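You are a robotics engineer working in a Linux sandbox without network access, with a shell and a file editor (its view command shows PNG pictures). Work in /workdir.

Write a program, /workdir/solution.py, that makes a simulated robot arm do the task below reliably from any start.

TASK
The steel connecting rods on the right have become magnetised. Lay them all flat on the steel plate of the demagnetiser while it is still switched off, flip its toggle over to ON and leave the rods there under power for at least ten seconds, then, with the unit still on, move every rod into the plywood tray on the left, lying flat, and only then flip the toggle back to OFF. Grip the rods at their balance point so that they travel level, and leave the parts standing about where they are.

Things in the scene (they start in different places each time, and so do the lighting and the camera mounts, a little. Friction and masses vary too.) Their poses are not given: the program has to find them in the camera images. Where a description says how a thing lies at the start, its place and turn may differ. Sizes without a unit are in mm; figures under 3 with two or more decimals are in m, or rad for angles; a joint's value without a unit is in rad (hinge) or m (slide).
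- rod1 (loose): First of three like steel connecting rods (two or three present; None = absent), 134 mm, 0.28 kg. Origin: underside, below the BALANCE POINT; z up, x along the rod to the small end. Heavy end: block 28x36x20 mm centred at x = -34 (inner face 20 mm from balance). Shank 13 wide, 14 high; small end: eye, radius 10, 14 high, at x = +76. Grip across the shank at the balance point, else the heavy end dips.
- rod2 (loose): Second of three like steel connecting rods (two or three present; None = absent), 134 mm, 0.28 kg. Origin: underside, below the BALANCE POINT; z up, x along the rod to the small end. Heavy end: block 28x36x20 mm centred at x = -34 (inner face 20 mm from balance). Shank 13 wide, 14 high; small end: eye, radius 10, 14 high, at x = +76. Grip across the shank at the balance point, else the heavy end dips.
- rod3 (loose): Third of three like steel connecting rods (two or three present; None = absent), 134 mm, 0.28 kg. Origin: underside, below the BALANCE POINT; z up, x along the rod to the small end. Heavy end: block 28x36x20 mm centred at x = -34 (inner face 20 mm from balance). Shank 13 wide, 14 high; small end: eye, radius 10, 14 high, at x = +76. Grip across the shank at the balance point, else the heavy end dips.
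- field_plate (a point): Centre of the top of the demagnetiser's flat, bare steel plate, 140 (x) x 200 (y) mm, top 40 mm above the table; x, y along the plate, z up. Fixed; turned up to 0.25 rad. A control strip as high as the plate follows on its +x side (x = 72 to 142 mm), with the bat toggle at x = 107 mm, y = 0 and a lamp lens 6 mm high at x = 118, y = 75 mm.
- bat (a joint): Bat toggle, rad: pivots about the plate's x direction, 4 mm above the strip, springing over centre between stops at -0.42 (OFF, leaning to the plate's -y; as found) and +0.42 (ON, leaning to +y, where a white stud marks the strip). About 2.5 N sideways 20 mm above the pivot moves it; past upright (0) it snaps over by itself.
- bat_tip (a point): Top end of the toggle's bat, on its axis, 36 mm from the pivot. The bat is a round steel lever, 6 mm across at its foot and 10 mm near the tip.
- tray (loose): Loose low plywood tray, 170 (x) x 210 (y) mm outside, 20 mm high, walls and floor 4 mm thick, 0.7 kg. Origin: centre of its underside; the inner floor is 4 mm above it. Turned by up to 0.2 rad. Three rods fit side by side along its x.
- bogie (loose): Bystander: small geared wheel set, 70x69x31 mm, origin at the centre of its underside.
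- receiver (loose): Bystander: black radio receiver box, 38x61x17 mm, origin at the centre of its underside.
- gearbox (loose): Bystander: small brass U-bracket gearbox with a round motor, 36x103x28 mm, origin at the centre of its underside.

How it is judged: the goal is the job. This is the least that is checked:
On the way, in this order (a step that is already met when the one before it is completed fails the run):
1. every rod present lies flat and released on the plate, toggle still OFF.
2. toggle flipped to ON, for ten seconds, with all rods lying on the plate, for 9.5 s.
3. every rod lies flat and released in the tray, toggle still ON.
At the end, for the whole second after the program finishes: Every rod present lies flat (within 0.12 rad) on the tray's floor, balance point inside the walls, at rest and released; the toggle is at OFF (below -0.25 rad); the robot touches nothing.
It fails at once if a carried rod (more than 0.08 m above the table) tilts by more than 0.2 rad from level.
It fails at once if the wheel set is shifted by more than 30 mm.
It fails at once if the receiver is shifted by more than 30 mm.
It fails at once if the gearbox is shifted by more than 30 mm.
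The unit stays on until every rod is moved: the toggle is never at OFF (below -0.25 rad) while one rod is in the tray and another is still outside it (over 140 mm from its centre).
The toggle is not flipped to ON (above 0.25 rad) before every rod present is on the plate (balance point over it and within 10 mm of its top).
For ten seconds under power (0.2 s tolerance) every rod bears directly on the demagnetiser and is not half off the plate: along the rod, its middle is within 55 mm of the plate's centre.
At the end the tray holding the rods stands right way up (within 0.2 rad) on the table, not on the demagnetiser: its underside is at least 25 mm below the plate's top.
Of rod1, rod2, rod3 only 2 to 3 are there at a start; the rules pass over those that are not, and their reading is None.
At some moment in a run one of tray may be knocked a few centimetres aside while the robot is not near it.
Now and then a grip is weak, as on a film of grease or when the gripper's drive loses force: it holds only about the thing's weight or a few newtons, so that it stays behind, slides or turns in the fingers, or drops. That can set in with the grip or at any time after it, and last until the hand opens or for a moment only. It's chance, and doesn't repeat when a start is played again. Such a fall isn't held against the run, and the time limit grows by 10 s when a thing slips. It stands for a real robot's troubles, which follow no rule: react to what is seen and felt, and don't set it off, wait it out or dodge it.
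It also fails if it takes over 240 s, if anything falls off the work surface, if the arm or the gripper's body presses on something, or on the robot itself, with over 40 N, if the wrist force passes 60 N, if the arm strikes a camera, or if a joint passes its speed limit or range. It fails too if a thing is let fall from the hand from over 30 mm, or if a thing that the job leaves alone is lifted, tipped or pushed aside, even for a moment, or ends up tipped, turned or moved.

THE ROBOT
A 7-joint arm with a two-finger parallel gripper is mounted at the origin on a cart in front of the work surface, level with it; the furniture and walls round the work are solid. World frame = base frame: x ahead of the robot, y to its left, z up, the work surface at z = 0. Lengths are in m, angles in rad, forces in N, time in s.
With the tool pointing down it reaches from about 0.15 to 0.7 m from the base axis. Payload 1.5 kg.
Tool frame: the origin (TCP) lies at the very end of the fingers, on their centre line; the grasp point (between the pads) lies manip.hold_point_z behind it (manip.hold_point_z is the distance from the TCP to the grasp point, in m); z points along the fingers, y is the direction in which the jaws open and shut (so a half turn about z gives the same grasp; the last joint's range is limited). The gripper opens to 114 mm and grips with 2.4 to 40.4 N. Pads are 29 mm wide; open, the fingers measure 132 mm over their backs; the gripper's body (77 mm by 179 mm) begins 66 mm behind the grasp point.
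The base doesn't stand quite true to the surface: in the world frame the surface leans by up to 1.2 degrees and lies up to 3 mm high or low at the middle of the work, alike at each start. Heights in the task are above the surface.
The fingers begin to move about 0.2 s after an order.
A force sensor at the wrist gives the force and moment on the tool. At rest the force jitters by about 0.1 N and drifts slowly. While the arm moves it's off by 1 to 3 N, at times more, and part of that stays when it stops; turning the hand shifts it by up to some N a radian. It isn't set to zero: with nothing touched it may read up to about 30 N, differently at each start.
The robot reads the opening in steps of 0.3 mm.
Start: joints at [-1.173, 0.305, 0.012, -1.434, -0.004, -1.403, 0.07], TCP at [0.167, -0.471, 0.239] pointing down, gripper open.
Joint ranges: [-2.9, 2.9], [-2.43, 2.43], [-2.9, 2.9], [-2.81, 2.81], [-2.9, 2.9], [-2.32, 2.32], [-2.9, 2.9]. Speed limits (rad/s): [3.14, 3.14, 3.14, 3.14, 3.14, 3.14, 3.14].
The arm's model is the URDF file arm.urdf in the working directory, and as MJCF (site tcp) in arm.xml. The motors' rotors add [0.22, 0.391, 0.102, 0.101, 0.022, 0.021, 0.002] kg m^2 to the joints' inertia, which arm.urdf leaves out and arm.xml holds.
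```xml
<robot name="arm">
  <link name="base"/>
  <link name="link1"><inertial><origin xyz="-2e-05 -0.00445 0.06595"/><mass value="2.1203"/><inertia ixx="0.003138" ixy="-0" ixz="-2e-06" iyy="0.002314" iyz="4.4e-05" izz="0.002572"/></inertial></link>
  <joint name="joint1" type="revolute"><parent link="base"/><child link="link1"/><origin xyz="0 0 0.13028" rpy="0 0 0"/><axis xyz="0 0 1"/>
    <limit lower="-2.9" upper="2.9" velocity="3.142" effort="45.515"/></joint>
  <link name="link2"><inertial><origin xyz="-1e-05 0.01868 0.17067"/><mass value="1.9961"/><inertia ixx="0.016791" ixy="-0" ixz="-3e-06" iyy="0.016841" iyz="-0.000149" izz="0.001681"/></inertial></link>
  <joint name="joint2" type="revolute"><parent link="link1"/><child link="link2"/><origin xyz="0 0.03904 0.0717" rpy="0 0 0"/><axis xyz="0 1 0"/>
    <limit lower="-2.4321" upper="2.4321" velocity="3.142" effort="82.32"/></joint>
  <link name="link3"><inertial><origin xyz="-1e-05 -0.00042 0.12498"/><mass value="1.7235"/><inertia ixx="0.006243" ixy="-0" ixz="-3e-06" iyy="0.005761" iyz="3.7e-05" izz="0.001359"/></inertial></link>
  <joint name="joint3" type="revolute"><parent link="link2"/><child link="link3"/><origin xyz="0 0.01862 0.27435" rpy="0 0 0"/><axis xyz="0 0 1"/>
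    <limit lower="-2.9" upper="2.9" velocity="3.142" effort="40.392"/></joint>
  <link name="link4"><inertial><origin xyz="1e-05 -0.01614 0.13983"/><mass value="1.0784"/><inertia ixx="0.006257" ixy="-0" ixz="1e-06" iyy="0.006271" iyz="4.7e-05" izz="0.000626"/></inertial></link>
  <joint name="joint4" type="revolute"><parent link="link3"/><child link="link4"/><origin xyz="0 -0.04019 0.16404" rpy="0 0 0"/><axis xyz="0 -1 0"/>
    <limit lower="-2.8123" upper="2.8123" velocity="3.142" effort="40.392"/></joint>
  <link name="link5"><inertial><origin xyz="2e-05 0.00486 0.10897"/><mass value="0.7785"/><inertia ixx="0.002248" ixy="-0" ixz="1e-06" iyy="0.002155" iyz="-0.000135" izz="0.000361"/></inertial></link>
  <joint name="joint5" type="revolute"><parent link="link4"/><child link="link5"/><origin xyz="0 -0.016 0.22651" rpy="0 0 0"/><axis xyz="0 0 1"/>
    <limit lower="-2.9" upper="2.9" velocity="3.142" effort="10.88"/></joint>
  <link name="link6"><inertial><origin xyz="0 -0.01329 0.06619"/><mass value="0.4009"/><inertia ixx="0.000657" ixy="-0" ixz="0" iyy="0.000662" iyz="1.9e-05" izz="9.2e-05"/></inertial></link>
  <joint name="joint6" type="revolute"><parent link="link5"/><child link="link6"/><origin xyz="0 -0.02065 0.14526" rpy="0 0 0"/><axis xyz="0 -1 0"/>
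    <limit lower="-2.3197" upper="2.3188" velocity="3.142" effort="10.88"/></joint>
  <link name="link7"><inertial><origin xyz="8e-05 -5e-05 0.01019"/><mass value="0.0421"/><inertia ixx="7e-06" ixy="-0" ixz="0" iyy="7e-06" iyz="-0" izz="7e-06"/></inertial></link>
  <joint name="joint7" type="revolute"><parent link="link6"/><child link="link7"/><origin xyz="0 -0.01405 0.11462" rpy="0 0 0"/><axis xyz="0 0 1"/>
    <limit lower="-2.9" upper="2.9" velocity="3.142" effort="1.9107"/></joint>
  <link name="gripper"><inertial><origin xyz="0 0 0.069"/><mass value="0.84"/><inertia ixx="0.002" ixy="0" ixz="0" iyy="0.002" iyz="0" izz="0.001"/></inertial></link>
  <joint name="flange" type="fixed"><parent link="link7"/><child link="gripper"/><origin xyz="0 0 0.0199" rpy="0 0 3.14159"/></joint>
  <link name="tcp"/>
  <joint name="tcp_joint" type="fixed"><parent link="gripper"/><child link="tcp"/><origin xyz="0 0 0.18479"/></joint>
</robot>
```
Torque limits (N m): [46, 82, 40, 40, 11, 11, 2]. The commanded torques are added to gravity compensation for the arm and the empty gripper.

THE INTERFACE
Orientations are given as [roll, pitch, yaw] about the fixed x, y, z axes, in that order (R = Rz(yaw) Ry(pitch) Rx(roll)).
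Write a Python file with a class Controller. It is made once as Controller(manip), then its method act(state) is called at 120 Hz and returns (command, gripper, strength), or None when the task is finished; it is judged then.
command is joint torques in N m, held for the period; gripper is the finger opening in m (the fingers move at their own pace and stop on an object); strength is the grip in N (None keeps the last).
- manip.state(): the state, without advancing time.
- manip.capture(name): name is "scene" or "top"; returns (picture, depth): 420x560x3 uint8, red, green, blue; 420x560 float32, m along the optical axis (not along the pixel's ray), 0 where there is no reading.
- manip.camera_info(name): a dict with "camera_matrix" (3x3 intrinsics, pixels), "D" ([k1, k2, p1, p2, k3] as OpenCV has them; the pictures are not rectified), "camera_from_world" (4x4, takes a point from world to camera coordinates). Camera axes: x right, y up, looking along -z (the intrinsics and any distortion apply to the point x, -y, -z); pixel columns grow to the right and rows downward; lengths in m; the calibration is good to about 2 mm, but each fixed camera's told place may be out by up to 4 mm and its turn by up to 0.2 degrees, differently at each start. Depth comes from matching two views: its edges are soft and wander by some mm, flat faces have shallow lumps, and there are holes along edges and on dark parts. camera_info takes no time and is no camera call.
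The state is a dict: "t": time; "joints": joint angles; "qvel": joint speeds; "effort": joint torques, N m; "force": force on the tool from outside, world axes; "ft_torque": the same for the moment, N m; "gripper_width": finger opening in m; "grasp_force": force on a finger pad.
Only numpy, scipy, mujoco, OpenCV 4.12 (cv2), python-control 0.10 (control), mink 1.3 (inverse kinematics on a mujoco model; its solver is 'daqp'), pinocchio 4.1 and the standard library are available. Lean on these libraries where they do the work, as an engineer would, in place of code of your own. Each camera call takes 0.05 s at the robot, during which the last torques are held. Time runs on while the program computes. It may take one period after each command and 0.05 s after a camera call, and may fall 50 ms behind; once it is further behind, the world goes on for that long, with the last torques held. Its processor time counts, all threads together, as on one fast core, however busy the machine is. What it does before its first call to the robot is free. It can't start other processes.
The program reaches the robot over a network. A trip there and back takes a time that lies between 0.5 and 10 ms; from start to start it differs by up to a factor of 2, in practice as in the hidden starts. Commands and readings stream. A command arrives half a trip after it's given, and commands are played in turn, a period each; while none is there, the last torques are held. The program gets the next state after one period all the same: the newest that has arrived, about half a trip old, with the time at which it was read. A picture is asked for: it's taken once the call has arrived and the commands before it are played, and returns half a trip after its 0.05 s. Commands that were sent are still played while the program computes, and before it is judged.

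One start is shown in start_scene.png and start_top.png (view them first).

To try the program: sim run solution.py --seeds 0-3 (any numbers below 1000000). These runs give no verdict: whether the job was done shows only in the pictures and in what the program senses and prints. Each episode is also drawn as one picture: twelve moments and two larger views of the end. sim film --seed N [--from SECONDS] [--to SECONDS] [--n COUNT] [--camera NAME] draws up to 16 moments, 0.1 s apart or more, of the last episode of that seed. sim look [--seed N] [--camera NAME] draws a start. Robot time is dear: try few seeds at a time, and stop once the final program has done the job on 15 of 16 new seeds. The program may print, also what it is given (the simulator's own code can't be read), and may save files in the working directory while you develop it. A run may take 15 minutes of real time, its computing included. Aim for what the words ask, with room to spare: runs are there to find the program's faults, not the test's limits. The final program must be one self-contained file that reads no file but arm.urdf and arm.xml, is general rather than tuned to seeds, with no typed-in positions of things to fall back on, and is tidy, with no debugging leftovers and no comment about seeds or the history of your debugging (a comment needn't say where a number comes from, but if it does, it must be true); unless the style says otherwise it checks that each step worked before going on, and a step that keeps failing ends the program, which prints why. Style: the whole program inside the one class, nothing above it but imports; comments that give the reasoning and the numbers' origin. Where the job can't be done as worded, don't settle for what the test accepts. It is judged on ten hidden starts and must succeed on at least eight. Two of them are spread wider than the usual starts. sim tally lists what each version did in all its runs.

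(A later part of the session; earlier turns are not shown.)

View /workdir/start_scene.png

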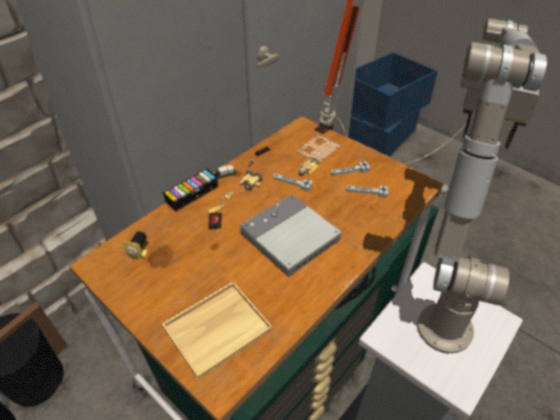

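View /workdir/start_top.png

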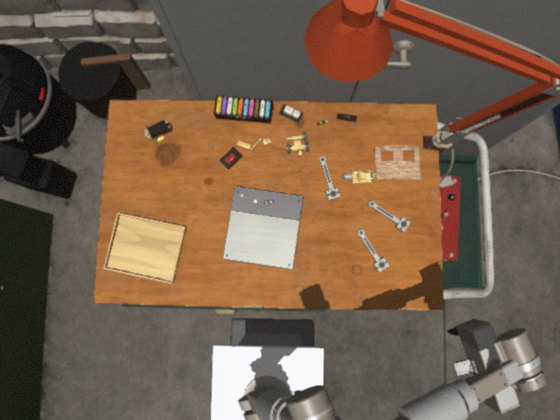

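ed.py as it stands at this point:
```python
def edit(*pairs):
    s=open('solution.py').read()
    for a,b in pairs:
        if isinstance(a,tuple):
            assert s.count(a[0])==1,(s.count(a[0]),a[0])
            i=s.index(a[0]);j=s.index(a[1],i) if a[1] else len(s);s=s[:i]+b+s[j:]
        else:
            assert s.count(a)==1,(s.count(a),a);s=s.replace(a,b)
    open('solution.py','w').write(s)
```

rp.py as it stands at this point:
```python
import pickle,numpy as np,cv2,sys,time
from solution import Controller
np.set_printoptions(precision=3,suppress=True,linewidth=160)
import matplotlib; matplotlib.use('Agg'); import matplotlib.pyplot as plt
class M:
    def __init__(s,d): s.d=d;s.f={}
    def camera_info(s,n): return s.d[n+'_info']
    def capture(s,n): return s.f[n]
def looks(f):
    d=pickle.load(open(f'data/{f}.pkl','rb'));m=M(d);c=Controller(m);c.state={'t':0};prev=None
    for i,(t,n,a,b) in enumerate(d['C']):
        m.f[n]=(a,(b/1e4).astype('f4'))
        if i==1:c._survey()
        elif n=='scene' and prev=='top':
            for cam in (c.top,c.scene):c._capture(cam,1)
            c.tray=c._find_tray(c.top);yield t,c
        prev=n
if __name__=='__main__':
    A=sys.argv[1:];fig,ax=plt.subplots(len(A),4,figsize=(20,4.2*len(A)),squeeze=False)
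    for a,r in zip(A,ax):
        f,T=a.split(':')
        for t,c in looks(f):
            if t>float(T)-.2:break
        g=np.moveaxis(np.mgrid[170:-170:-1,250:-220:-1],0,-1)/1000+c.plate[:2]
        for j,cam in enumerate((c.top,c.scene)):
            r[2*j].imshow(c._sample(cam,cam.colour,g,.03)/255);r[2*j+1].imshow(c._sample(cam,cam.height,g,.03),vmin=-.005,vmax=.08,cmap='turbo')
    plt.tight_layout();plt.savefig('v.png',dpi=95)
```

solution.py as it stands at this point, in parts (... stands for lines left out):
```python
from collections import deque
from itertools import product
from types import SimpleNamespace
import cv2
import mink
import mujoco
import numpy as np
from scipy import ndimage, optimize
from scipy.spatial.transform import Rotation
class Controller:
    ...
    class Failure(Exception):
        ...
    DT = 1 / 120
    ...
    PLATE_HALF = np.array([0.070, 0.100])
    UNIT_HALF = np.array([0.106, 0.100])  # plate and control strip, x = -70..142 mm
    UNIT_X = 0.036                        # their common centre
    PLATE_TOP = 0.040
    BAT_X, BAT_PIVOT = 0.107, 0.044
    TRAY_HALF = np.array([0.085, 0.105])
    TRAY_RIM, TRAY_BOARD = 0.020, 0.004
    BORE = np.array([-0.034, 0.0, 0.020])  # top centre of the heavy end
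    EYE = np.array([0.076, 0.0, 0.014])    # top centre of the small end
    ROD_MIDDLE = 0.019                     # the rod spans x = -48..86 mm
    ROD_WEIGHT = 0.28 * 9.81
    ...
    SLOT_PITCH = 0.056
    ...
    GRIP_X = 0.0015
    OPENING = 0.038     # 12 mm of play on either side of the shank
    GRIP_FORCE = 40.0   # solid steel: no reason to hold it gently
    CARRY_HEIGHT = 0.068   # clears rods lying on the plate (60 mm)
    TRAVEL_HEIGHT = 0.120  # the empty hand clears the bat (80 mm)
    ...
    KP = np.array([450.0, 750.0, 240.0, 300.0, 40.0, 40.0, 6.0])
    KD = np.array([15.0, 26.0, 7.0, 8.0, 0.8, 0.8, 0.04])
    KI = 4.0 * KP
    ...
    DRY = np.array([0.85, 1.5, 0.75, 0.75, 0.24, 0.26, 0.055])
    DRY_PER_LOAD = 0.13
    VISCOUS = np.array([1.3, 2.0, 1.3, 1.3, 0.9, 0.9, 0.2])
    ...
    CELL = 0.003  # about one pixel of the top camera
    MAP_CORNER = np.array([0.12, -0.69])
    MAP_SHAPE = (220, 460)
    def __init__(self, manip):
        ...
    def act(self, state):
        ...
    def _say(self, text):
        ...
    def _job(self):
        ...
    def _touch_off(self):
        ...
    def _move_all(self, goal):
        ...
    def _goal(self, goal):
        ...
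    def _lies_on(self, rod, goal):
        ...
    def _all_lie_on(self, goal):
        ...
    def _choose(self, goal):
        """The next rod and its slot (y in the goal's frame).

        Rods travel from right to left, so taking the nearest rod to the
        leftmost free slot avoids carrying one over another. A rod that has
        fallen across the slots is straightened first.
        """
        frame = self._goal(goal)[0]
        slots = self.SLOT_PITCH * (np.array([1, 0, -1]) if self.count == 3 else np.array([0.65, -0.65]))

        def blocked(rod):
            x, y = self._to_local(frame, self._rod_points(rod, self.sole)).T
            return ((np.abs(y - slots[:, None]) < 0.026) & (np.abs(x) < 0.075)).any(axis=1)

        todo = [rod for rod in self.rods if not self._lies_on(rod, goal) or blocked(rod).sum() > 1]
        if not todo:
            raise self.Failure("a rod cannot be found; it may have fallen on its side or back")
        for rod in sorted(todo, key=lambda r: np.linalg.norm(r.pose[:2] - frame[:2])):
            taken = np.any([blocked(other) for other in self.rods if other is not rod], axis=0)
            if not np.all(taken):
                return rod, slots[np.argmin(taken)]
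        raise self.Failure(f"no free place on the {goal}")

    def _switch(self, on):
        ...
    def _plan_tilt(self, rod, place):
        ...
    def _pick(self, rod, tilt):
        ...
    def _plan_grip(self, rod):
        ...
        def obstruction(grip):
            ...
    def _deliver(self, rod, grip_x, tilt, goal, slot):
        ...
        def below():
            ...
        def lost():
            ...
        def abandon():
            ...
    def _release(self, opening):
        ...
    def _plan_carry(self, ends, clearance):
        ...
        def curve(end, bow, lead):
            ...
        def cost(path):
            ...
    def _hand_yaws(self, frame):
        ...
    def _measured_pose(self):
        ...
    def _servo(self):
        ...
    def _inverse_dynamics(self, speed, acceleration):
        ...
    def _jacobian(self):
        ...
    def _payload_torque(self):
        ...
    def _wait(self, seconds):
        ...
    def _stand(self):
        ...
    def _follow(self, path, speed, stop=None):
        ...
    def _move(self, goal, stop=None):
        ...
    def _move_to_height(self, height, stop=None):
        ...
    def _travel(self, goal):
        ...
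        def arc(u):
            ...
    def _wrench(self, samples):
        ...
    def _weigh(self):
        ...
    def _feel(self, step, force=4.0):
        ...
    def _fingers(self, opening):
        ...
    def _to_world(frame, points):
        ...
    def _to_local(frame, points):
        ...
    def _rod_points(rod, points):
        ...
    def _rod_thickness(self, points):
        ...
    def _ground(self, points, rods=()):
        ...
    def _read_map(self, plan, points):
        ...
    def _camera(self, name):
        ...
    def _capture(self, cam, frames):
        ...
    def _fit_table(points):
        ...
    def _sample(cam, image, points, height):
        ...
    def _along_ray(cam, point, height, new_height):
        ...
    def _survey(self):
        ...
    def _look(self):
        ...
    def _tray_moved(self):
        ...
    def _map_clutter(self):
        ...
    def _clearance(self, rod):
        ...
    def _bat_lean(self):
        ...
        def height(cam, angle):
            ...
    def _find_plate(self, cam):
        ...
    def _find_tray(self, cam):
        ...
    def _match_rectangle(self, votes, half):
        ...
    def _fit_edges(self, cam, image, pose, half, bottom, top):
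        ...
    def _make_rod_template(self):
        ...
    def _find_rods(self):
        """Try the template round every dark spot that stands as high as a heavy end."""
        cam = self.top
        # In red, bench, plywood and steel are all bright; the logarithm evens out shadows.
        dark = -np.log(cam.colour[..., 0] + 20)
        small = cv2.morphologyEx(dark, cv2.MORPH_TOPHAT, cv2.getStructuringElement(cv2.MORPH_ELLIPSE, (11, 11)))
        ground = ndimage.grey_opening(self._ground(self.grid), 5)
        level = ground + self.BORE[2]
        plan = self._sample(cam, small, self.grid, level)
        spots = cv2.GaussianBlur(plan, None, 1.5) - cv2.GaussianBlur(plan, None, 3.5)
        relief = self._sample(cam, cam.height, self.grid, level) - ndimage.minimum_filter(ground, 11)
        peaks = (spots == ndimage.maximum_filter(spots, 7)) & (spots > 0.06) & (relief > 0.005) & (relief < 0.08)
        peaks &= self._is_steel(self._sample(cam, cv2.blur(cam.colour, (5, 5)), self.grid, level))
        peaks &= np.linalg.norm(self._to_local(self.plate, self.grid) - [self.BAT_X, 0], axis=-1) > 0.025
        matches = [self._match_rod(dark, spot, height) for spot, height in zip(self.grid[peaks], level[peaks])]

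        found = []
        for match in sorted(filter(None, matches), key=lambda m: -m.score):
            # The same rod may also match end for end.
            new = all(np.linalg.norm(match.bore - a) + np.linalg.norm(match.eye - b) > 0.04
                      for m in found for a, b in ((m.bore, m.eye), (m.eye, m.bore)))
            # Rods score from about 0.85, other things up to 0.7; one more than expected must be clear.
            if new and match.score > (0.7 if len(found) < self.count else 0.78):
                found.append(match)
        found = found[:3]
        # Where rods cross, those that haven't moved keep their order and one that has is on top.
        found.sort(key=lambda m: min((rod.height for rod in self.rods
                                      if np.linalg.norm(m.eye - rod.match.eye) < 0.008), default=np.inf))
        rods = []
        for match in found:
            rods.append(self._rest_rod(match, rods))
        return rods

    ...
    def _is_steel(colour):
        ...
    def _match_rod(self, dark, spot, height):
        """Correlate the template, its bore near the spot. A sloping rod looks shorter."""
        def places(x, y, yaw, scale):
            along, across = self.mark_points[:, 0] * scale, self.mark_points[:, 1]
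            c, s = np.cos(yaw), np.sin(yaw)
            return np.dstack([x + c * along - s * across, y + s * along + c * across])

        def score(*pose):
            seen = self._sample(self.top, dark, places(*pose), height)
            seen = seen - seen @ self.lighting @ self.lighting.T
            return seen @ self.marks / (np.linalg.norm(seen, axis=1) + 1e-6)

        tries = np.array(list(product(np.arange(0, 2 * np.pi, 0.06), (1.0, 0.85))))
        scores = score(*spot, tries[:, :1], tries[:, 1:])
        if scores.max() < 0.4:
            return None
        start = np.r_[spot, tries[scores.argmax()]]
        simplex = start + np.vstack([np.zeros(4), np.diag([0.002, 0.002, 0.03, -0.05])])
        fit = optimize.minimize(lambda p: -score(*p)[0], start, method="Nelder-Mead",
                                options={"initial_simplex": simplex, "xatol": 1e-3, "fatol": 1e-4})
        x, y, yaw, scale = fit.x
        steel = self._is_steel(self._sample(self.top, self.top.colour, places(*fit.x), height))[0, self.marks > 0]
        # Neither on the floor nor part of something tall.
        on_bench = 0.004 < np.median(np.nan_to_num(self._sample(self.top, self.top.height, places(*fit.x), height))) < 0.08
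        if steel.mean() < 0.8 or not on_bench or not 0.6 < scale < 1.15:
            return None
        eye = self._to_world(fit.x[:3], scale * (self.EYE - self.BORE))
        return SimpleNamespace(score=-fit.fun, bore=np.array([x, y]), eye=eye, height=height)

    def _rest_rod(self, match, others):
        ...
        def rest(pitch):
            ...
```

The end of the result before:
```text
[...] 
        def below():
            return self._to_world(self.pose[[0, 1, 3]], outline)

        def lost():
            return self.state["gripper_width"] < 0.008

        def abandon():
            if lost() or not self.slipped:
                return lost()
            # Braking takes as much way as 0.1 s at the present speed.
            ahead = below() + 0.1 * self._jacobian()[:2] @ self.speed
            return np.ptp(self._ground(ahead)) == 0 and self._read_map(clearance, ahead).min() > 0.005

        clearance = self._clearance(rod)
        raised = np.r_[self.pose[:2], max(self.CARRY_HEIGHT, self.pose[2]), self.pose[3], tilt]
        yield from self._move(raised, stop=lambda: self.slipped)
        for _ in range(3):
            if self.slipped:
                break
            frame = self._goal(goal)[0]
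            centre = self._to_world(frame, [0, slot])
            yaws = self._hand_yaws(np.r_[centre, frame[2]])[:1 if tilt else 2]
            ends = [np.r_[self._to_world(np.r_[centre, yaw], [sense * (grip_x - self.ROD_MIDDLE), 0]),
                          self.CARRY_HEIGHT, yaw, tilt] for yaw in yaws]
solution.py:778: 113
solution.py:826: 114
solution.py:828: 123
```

```bash
cd /workdir; grep -B1 "6.6 N" out.txt; python - <<'E'
from ed import edit
edit(("        for rod in sorted(todo, key=lambda r: np.linalg.norm(r.pose[:2] - frame[:2])):",
'''        todo.sort(key=lambda r: (r.height < self._ground(r.pose) + 0.003, np.linalg.norm((r.pose - frame)[:2])))
        for rod in todo:'''),
('''another. A rod that has
        fallen across the slots is straightened first.''','''another. A rod propped on
        something goes first, and one that has fallen across the slots is laid again.'''),
(("        steel = self._is_steel(self._sample(self.top","        if steel.mean()"),'''        face = places(*fit.x)
        steel = self._is_steel(self._sample(self.top, self.top.colour, face, height))[0, self.marks > 0]
        # Neither on the floor nor part of something tall.
        heights = np.nan_to_num(self._sample(self.top, self.top.height, face, height))
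        on_bench = 0.004 < np.median(heights) < 0.08
'''),
("        peaks = (spots == ndimage.maximum_filter(spots, 7)) & (spots > 0.06) & (relief > 0.005) & (relief < 0.08)\n",
"        peaks = (spots == ndimage.maximum_filter(spots, 7)) & (spots > 0.06)\n        peaks &= (relief > 0.005) & (relief < 0.08)\n"),
("        peaks &= np.linalg.norm(self._to_local","        # The bat's foot and shadow resemble a bore.\n        peaks &= np.linalg.norm(self._to_local"),
)
E
python - <<'E'
from rp import *
for t,c in looks('r5'):
    c.rods=c._find_rods()
    if t<60: print(round(t),[(r.pose,round(r.height,3),r.pitch) for r in c.rods],c._choose('plate')[0].pose)
E
sim run solution.py --seeds 100-103
```

```text
      52.4 s  [0.480 0.150 -0.10 h0.040 p0.00 s0.93] [0.491 0.121 1.00 h0.049 p0.21 s0.97] tray [ 0.546  0.364 -0.183] bat -22
      59.9 s  lifted 6.6 N, |42| mm pitch 0.21
1 [(array([ 0.553, -0.239, -1.049]), np.float64(0.0), np.float64(0.0)), (array([ 0.412, -0.322, -0.198]), np.float64(0.0), np.float64(0.0))] [ 0.553 -0.239 -1.049]
21 [(array([ 0.412, -0.322, -0.196]), np.float64(0.0), np.float64(0.0)), (array([ 0.361,  0.147, -0.112]), np.float64(0.016), np.float64(0.36))] [ 0.361  0.147 -0.112]
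37 [(array([ 0.412, -0.322, -0.197]), np.float64(0.0), np.float64(0.0)), (array([ 0.48 ,  0.15 , -0.104]), np.float64(0.04), np.float64(0.0))] [ 0.412 -0.322 -0.197]
52 [(array([ 0.48 ,  0.15 , -0.101]), np.float64(0.04), np.float64(0.0)), (array([0.491, 0.121, 0.996]), np.float64(0.049), np.float64(0.21))] [0.491 0.121 0.996]
seed 100: ran (111.14 s, 3.0 s of it while the program computed)
  peaks (forces smoothed over 0.04 s; joint_speed as a share of its limit): {'wrist_N': 5.62, 'joint_speed': 0.56}
  printed:
       1.1 s  2 rods found
      35.7 s  all rods lie on the plate
      44.4 s  switched ON
      80.4 s  the grip was weak; trying afresh
     100.1 s  all rods lie on the tray
     109.2 s  switched OFF
     109.2 s  job done
seed 101: ran (125.48 s, 4.08 s of it while the program computed)
  peaks (forces smoothed over 0.04 s; joint_speed as a share of its limit): {'wrist_N': 6.17, 'joint_speed': 0.38}
  printed:
       1.1 s  2 rods found
      35.5 s  all rods lie on the plate
      44.9 s  switched ON
      64.5 s  the grip was weak; trying afresh
      93.3 s  the grip was weak; trying afresh
     114.0 s  all rods lie on the tray
     123.6 s  switched OFF
     123.6 s  job done
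seed 102: ran (152.94 s, 4.97 s of it while the program computed)
  peaks (forces smoothed over 0.04 s; joint_speed as a share of its limit): {'wrist_N': 8.36, 'joint_speed': 0.56}
  printed:
       1.1 s  3 rods found
      13.4 s  the grip was weak; trying afresh
      63.4 s  all rods lie on the plate
      72.9 s  switched ON
     141.0 s  all rods lie on the tray
     150.9 s  switched OFF
     150.9 s  job done
seed 103: ran (106.94 s, 3.82 s of it while the program computed)
  peaks (forces smoothed over 0.04 s; joint_speed as a share of its limit): {'wrist_N': 5.32, 'joint_speed': 0.33}
  printed:
       1.1 s  2 rods found
      35.1 s  all rods lie on the plate
      44.3 s  switched ON
      95.5 s  all rods lie on the tray
     104.9 s  switched OFF
     104.9 s  job done
seed 100 drawn, picture: /workdir/pics/film_26_100.png
seed 101 drawn, picture: /workdir/pics/film_26_101.png
seed 102 drawn, picture: /workdir/pics/film_26_102.png
seed 103 drawn, picture: /workdir/pics/film_26_103.png
4 run
```

View /workdir/pics/film_26_102.png

```bash
cd /workdir; sim run solution.py --seeds 104-109
```

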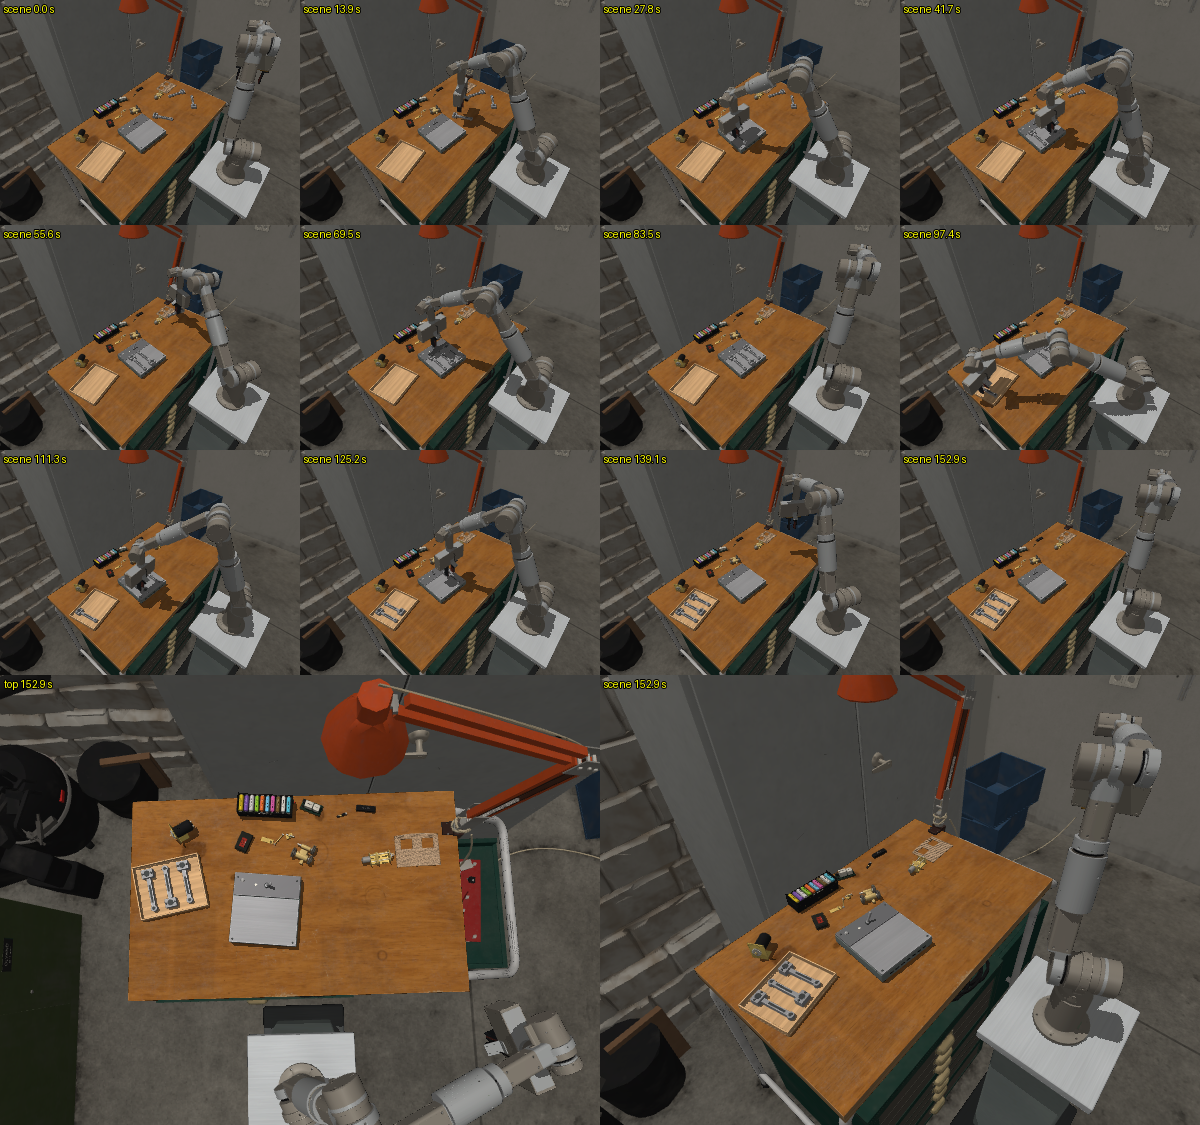

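```text
seed 104: ran (104.27 s, 3.09 s of it while the program computed)
  peaks (forces smoothed over 0.04 s; joint_speed as a share of its limit): {'wrist_N': 6.21, 'joint_speed': 0.49}
  printed:
       1.1 s  2 rods found
      37.1 s  all rods lie on the plate
      46.0 s  switched ON
      92.9 s  all rods lie on the tray
     102.3 s  switched OFF
     102.3 s  job done
seed 105: ran (105.34 s, 3.45 s of it while the program computed)
  peaks (forces smoothed over 0.04 s; joint_speed as a share of its limit): {'wrist_N': 5.82, 'joint_speed': 0.56}
  printed:
       1.1 s  2 rods found
      39.4 s  all rods lie on the plate
      48.0 s  switched ON
      94.3 s  all rods lie on the tray
     103.4 s  switched OFF
     103.4 s  job done
seed 106: ran (113.47 s, 2.76 s of it while the program computed)
  peaks (forces smoothed over 0.04 s; joint_speed as a share of its limit): {'wrist_N': 6.25, 'joint_speed': 0.44}
  printed:
       1.1 s  2 rods found
      38.7 s  all rods lie on the plate
      47.6 s  switched ON
     102.2 s  all rods lie on the tray
     111.5 s  switched OFF
     111.5 s  job done
seed 107: ran (118.12 s, 3.2 s of it while the program computed)
  peaks (forces smoothed over 0.04 s; joint_speed as a share of its limit): {'wrist_N': 5.46, 'joint_speed': 0.39}
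  printed:
       1.1 s  2 rods found
      27.1 s  the grip was weak; trying afresh
      37.4 s  the grip was weak; trying afresh
      54.7 s  all rods lie on the plate
      62.9 s  switched ON
     107.6 s  all rods lie on the tray
     116.2 s  switched OFF
     116.2 s  job done
seed 108: ran (98.33 s, 3.18 s of it while the program computed)
  peaks (forces smoothed over 0.04 s; joint_speed as a share of its limit): {'wrist_N': 6.17, 'joint_speed': 0.41}
  printed:
       1.0 s  2 rods found
      34.3 s  all rods lie on the plate
      42.8 s  switched ON
      87.6 s  all rods lie on the tray
      96.3 s  switched OFF
      96.3 s  job done
seed 109: ran (165.37 s, 6.16 s of it while the program computed)
  peaks (forces smoothed over 0.04 s; joint_speed as a share of its limit): {'wrist_N': 6.38, 'joint_speed': 0.49}
  printed:
       1.0 s  3 rods found
      45.4 s  the grip weakened; setting the rod down
      65.6 s  all rods lie on the plate
      75.3 s  switched ON
      96.0 s  the grip was weak; trying afresh
     153.1 s  all rods lie on the tray
     163.3 s  switched OFF
     163.3 s  job done
seed 104 drawn, picture: /workdir/pics/film_32_104.png
seed 105 drawn, picture: /workdir/pics/film_32_105.png
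seed 106 drawn, picture: /workdir/pics/film_32_106.png
seed 107 drawn, picture: /workdir/pics/film_32_107.png
seed 108 drawn, picture: /workdir/pics/film_32_108.png
seed 109 drawn, picture: /workdir/pics/film_32_109.png
6 run
```

```bash
cd /workdir; sim run solution.py --seeds 110-115; python - <<'E'
import cv2,glob,numpy as np
T=[]
for s in range(100,116):
    im=cv2.imread(glob.glob(f'pics/film_*_{s}.png')[0])
    a=cv2.resize(im[60:215,35:245],(406,300),interpolation=cv2.INTER_CUBIC);b=cv2.resize(im[510:665,935:1145],(406,300),interpolation=cv2.INTER_CUBIC)
    d=np.clip(cv2.absdiff(a,b).astype(int)*3+a//4,0,255).astype('u1')
    e=cv2.resize(im[780:1010,105:490],(502,300),interpolation=cv2.INTER_CUBIC);t=np.hstack([d,e]);cv2.putText(t,str(s),(5,25),0,.8,(0,255,255),2);T.append(t)
for n,k in(('v',0),('p',8)):cv2.imwrite(n+'.png',np.vstack([np.hstack(T[i:i+2]) for i in range(k,k+8,2)]))
E
sim tally solution.py
```

View /workdir/v.png

View /workdir/p.png

```text
seed 110: ran (99.27 s, 2.21 s of it while the program computed)
  peaks (forces smoothed over 0.04 s; joint_speed as a share of its limit): {'wrist_N': 7.11, 'joint_speed': 0.57}
  printed:
       1.0 s  2 rods found
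      33.3 s  all rods lie on the plate
      42.2 s  switched ON
      88.1 s  all rods lie on the tray
      97.3 s  switched OFF
      97.3 s  job done
seed 111: ran (109.65 s, 2.67 s of it while the program computed)
  peaks (forces smoothed over 0.04 s; joint_speed as a share of its limit): {'wrist_N': 5.37, 'joint_speed': 0.4}
  printed:
       1.0 s  2 rods found
      40.1 s  all rods lie on the plate
      49.0 s  switched ON
      98.5 s  all rods lie on the tray
     107.8 s  switched OFF
     107.8 s  job done
seed 112: ran (141.19 s, 4.47 s of it while the program computed)
  peaks (forces smoothed over 0.04 s; joint_speed as a share of its limit): {'wrist_N': 6.2, 'joint_speed': 0.59}
  printed:
       1.0 s  3 rods found
      48.9 s  all rods lie on the plate
      57.8 s  switched ON
     110.9 s  the grip was weak; trying afresh
     129.9 s  all rods lie on the tray
     139.2 s  switched OFF
     139.2 s  job done
seed 113: ran (110.32 s, 3.09 s of it while the program computed)
  peaks (forces smoothed over 0.04 s; joint_speed as a share of its limit): {'wrist_N': 7.52, 'joint_speed': 0.47}
  printed:
       1.0 s  2 rods found
      38.9 s  all rods lie on the plate
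      47.9 s  switched ON
      98.8 s  all rods lie on the tray
     108.3 s  switched OFF
     108.3 s  job done
seed 114: ran (144.35 s, 5.47 s of it while the program computed)
  peaks (forces smoothed over 0.04 s; joint_speed as a share of its limit): {'wrist_N': 6.42, 'joint_speed': 0.47}
  printed:
       1.1 s  3 rods found
      54.2 s  all rods lie on the plate
      64.1 s  switched ON
     132.1 s  all rods lie on the tray
     142.2 s  switched OFF
     142.2 s  job done
seed 115: ran (159.59 s, 6.56 s of it while the program computed)
  peaks (forces smoothed over 0.04 s; joint_speed as a share of its limit): {'wrist_N': 5.52, 'joint_speed': 0.57}
  printed:
       1.0 s  3 rods found
      45.2 s  the grip was weak; trying afresh
      64.3 s  all rods lie on the plate
      73.8 s  switched ON
     147.4 s  all rods lie on the tray
     157.4 s  switched OFF
     157.4 s  job done
seed 110 drawn, picture: /workdir/pics/film_38_110.png
seed 111 drawn, picture: /workdir/pics/film_38_111.png
seed 112 drawn, picture: /workdir/pics/film_38_112.png
seed 113 drawn, picture: /workdir/pics/film_38_113.png
seed 114 drawn, picture: /workdir/pics/film_38_114.png
seed 115 drawn, picture: /workdir/pics/film_38_115.png
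6 run
version 1, grab.py: 8 runs, on seeds 0-7; peak wrist force 2 N, highest fall 0 mm, largest shift of a thing to be left alone 0 mm
version 2, ident.py: 1 runs, on seeds 0; peak wrist force 3 N, highest fall 0 mm, largest shift of a thing to be left alone 0 mm
version 3, dev.py: 1 runs, on seeds 0; peak wrist force 6 N, highest fall 0 mm, largest shift of a thing to be left alone 0 mm
version 4, dev.py: 4 runs, on seeds 0-3; peak wrist force 7 N, highest fall 0 mm, largest shift of a thing to be left alone 0 mm
version 5, dev.py: 4 runs, on seeds 4-7; peak wrist force 6 N, highest fall 52 mm, largest shift of a thing to be left alone 0 mm
version 6, dev.py: 3 runs, on seeds 4-6; peak wrist force 8 N, highest fall 14 mm, largest shift of a thing to be left alone 0 mm
version 7, dev.py: 1 runs, on seeds 5; peak wrist force 6 N, highest fall 1 mm, largest shift of a thing to be left alone 0 mm
version 8, solution.py as it stands: 16 runs, on seeds 100-115; peak wrist force 8 N, highest fall 0 mm, largest shift of a thing to be left alone 11 mm
```

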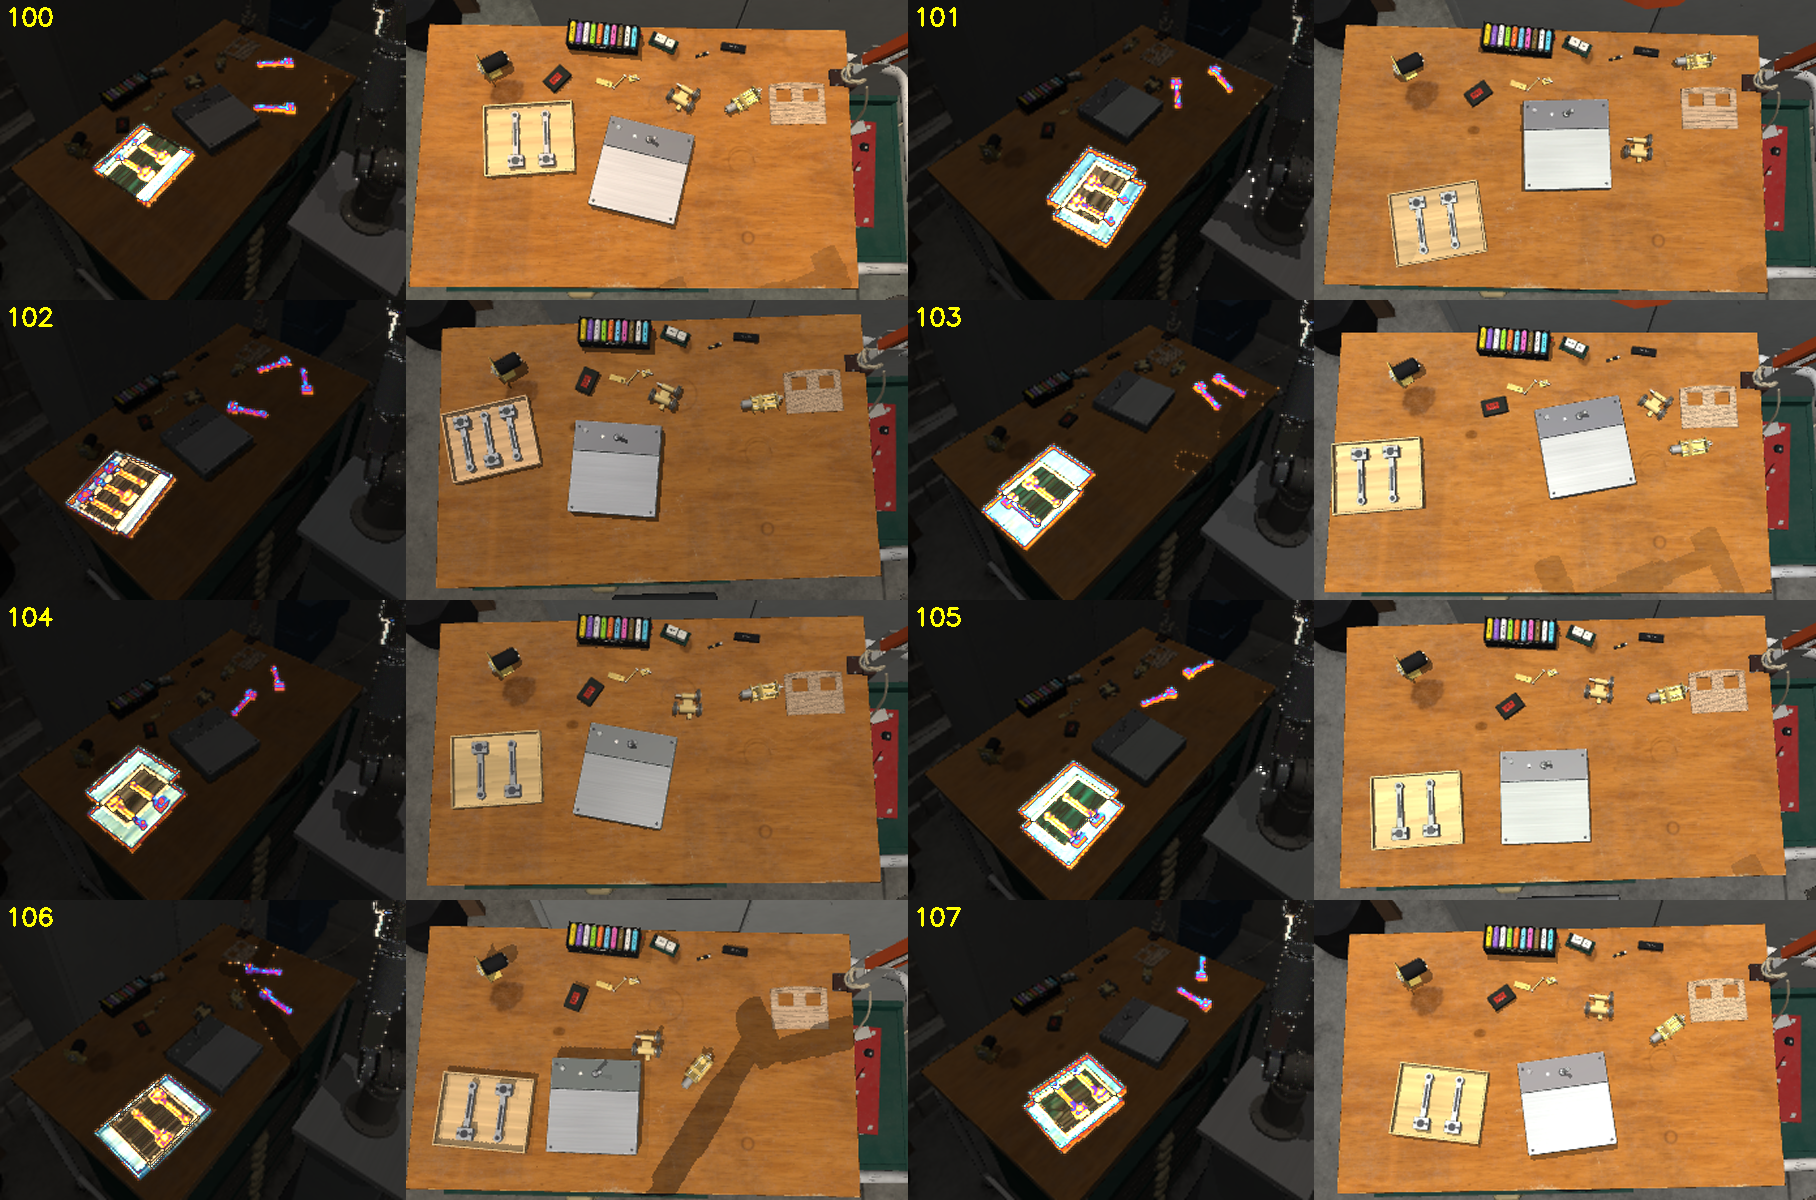

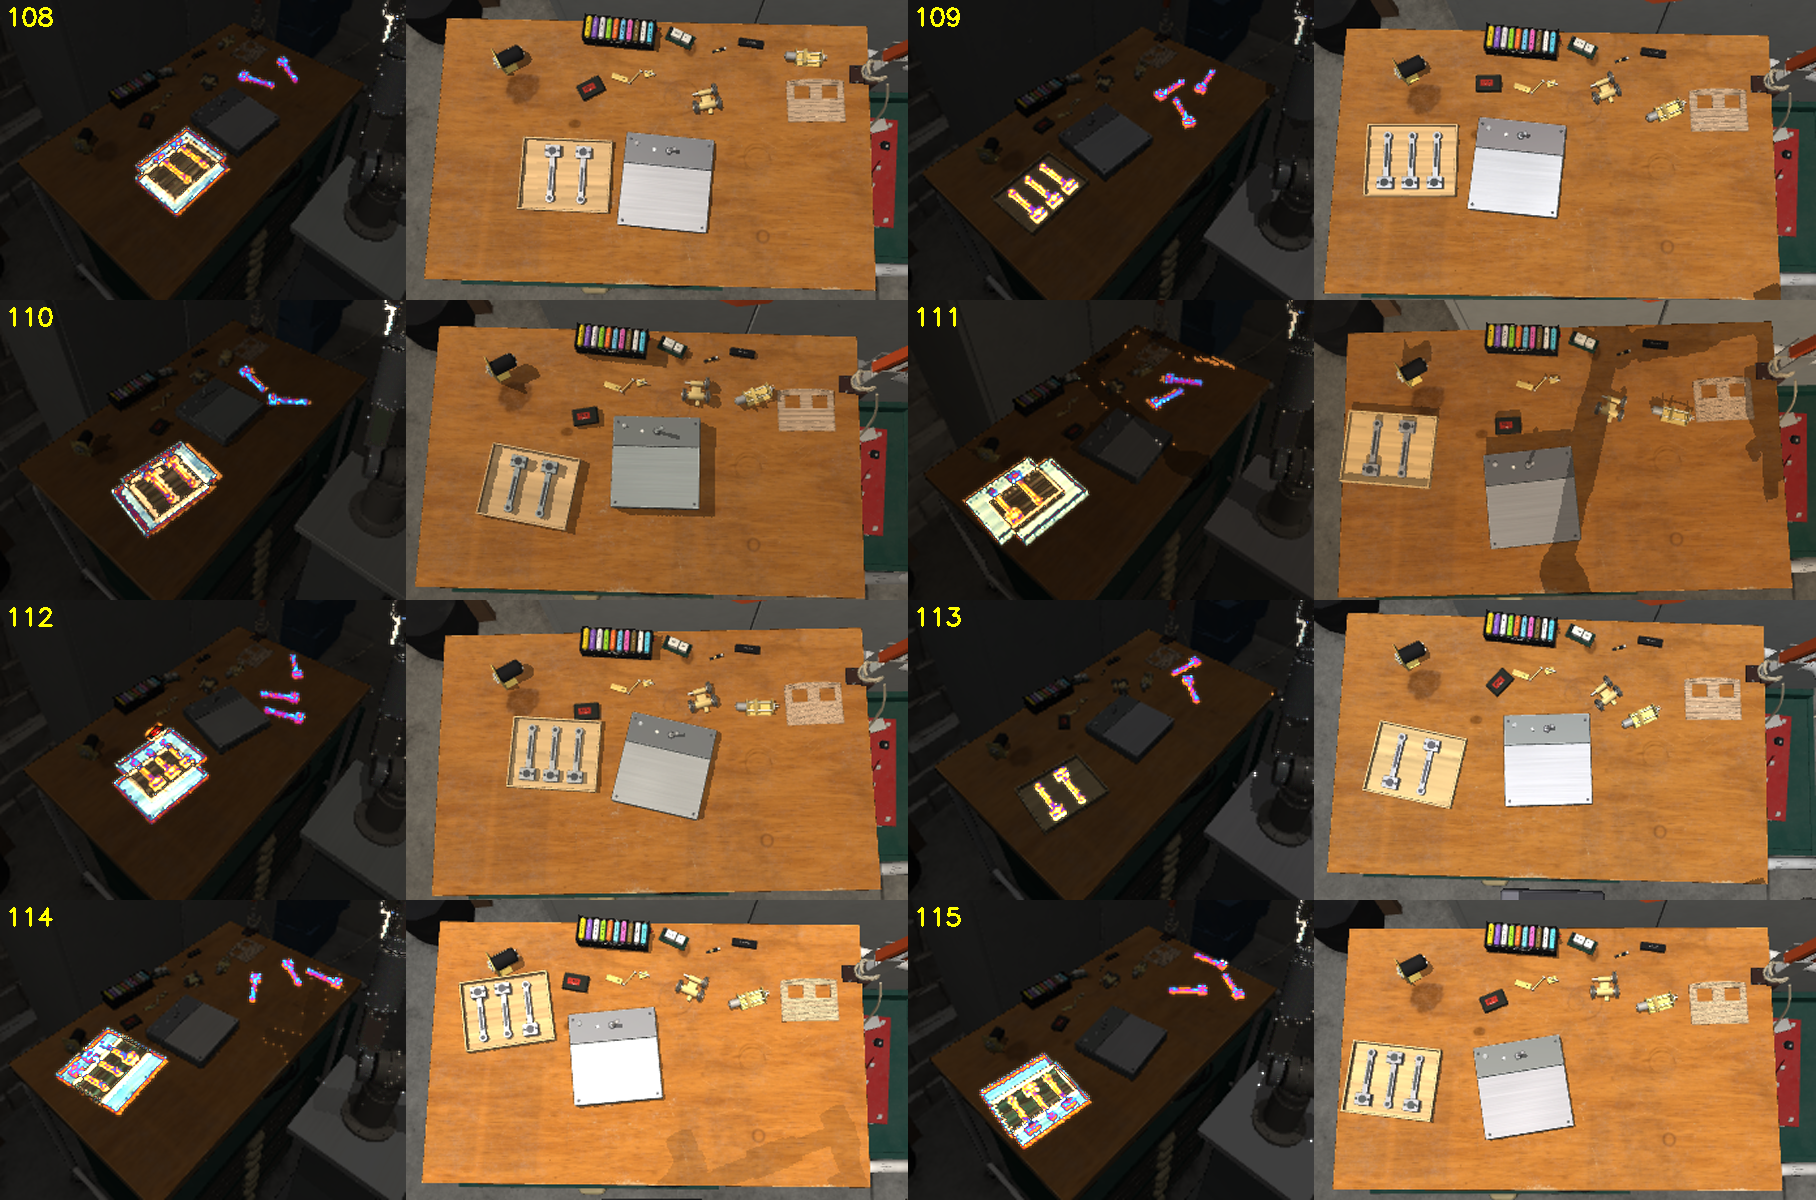

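```bash
cd /workdir; f=$(sim film --seed 112 --from 14 --to 47 --n 12 --camera top | awk '{print $2}'); cp $f v.png; grep -n -i "seed\|debug\|pickle\|open(" solution.py; python -m pyflakes solution.py 2>&1 | head -3
```

View /workdir/v.png

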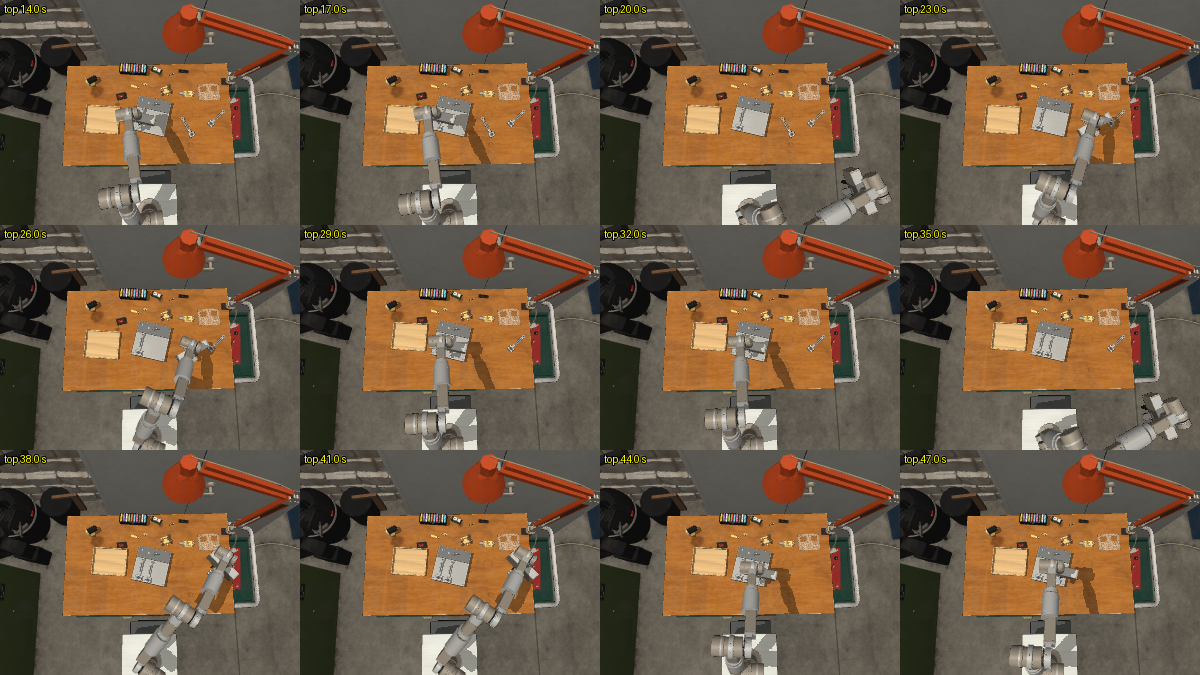

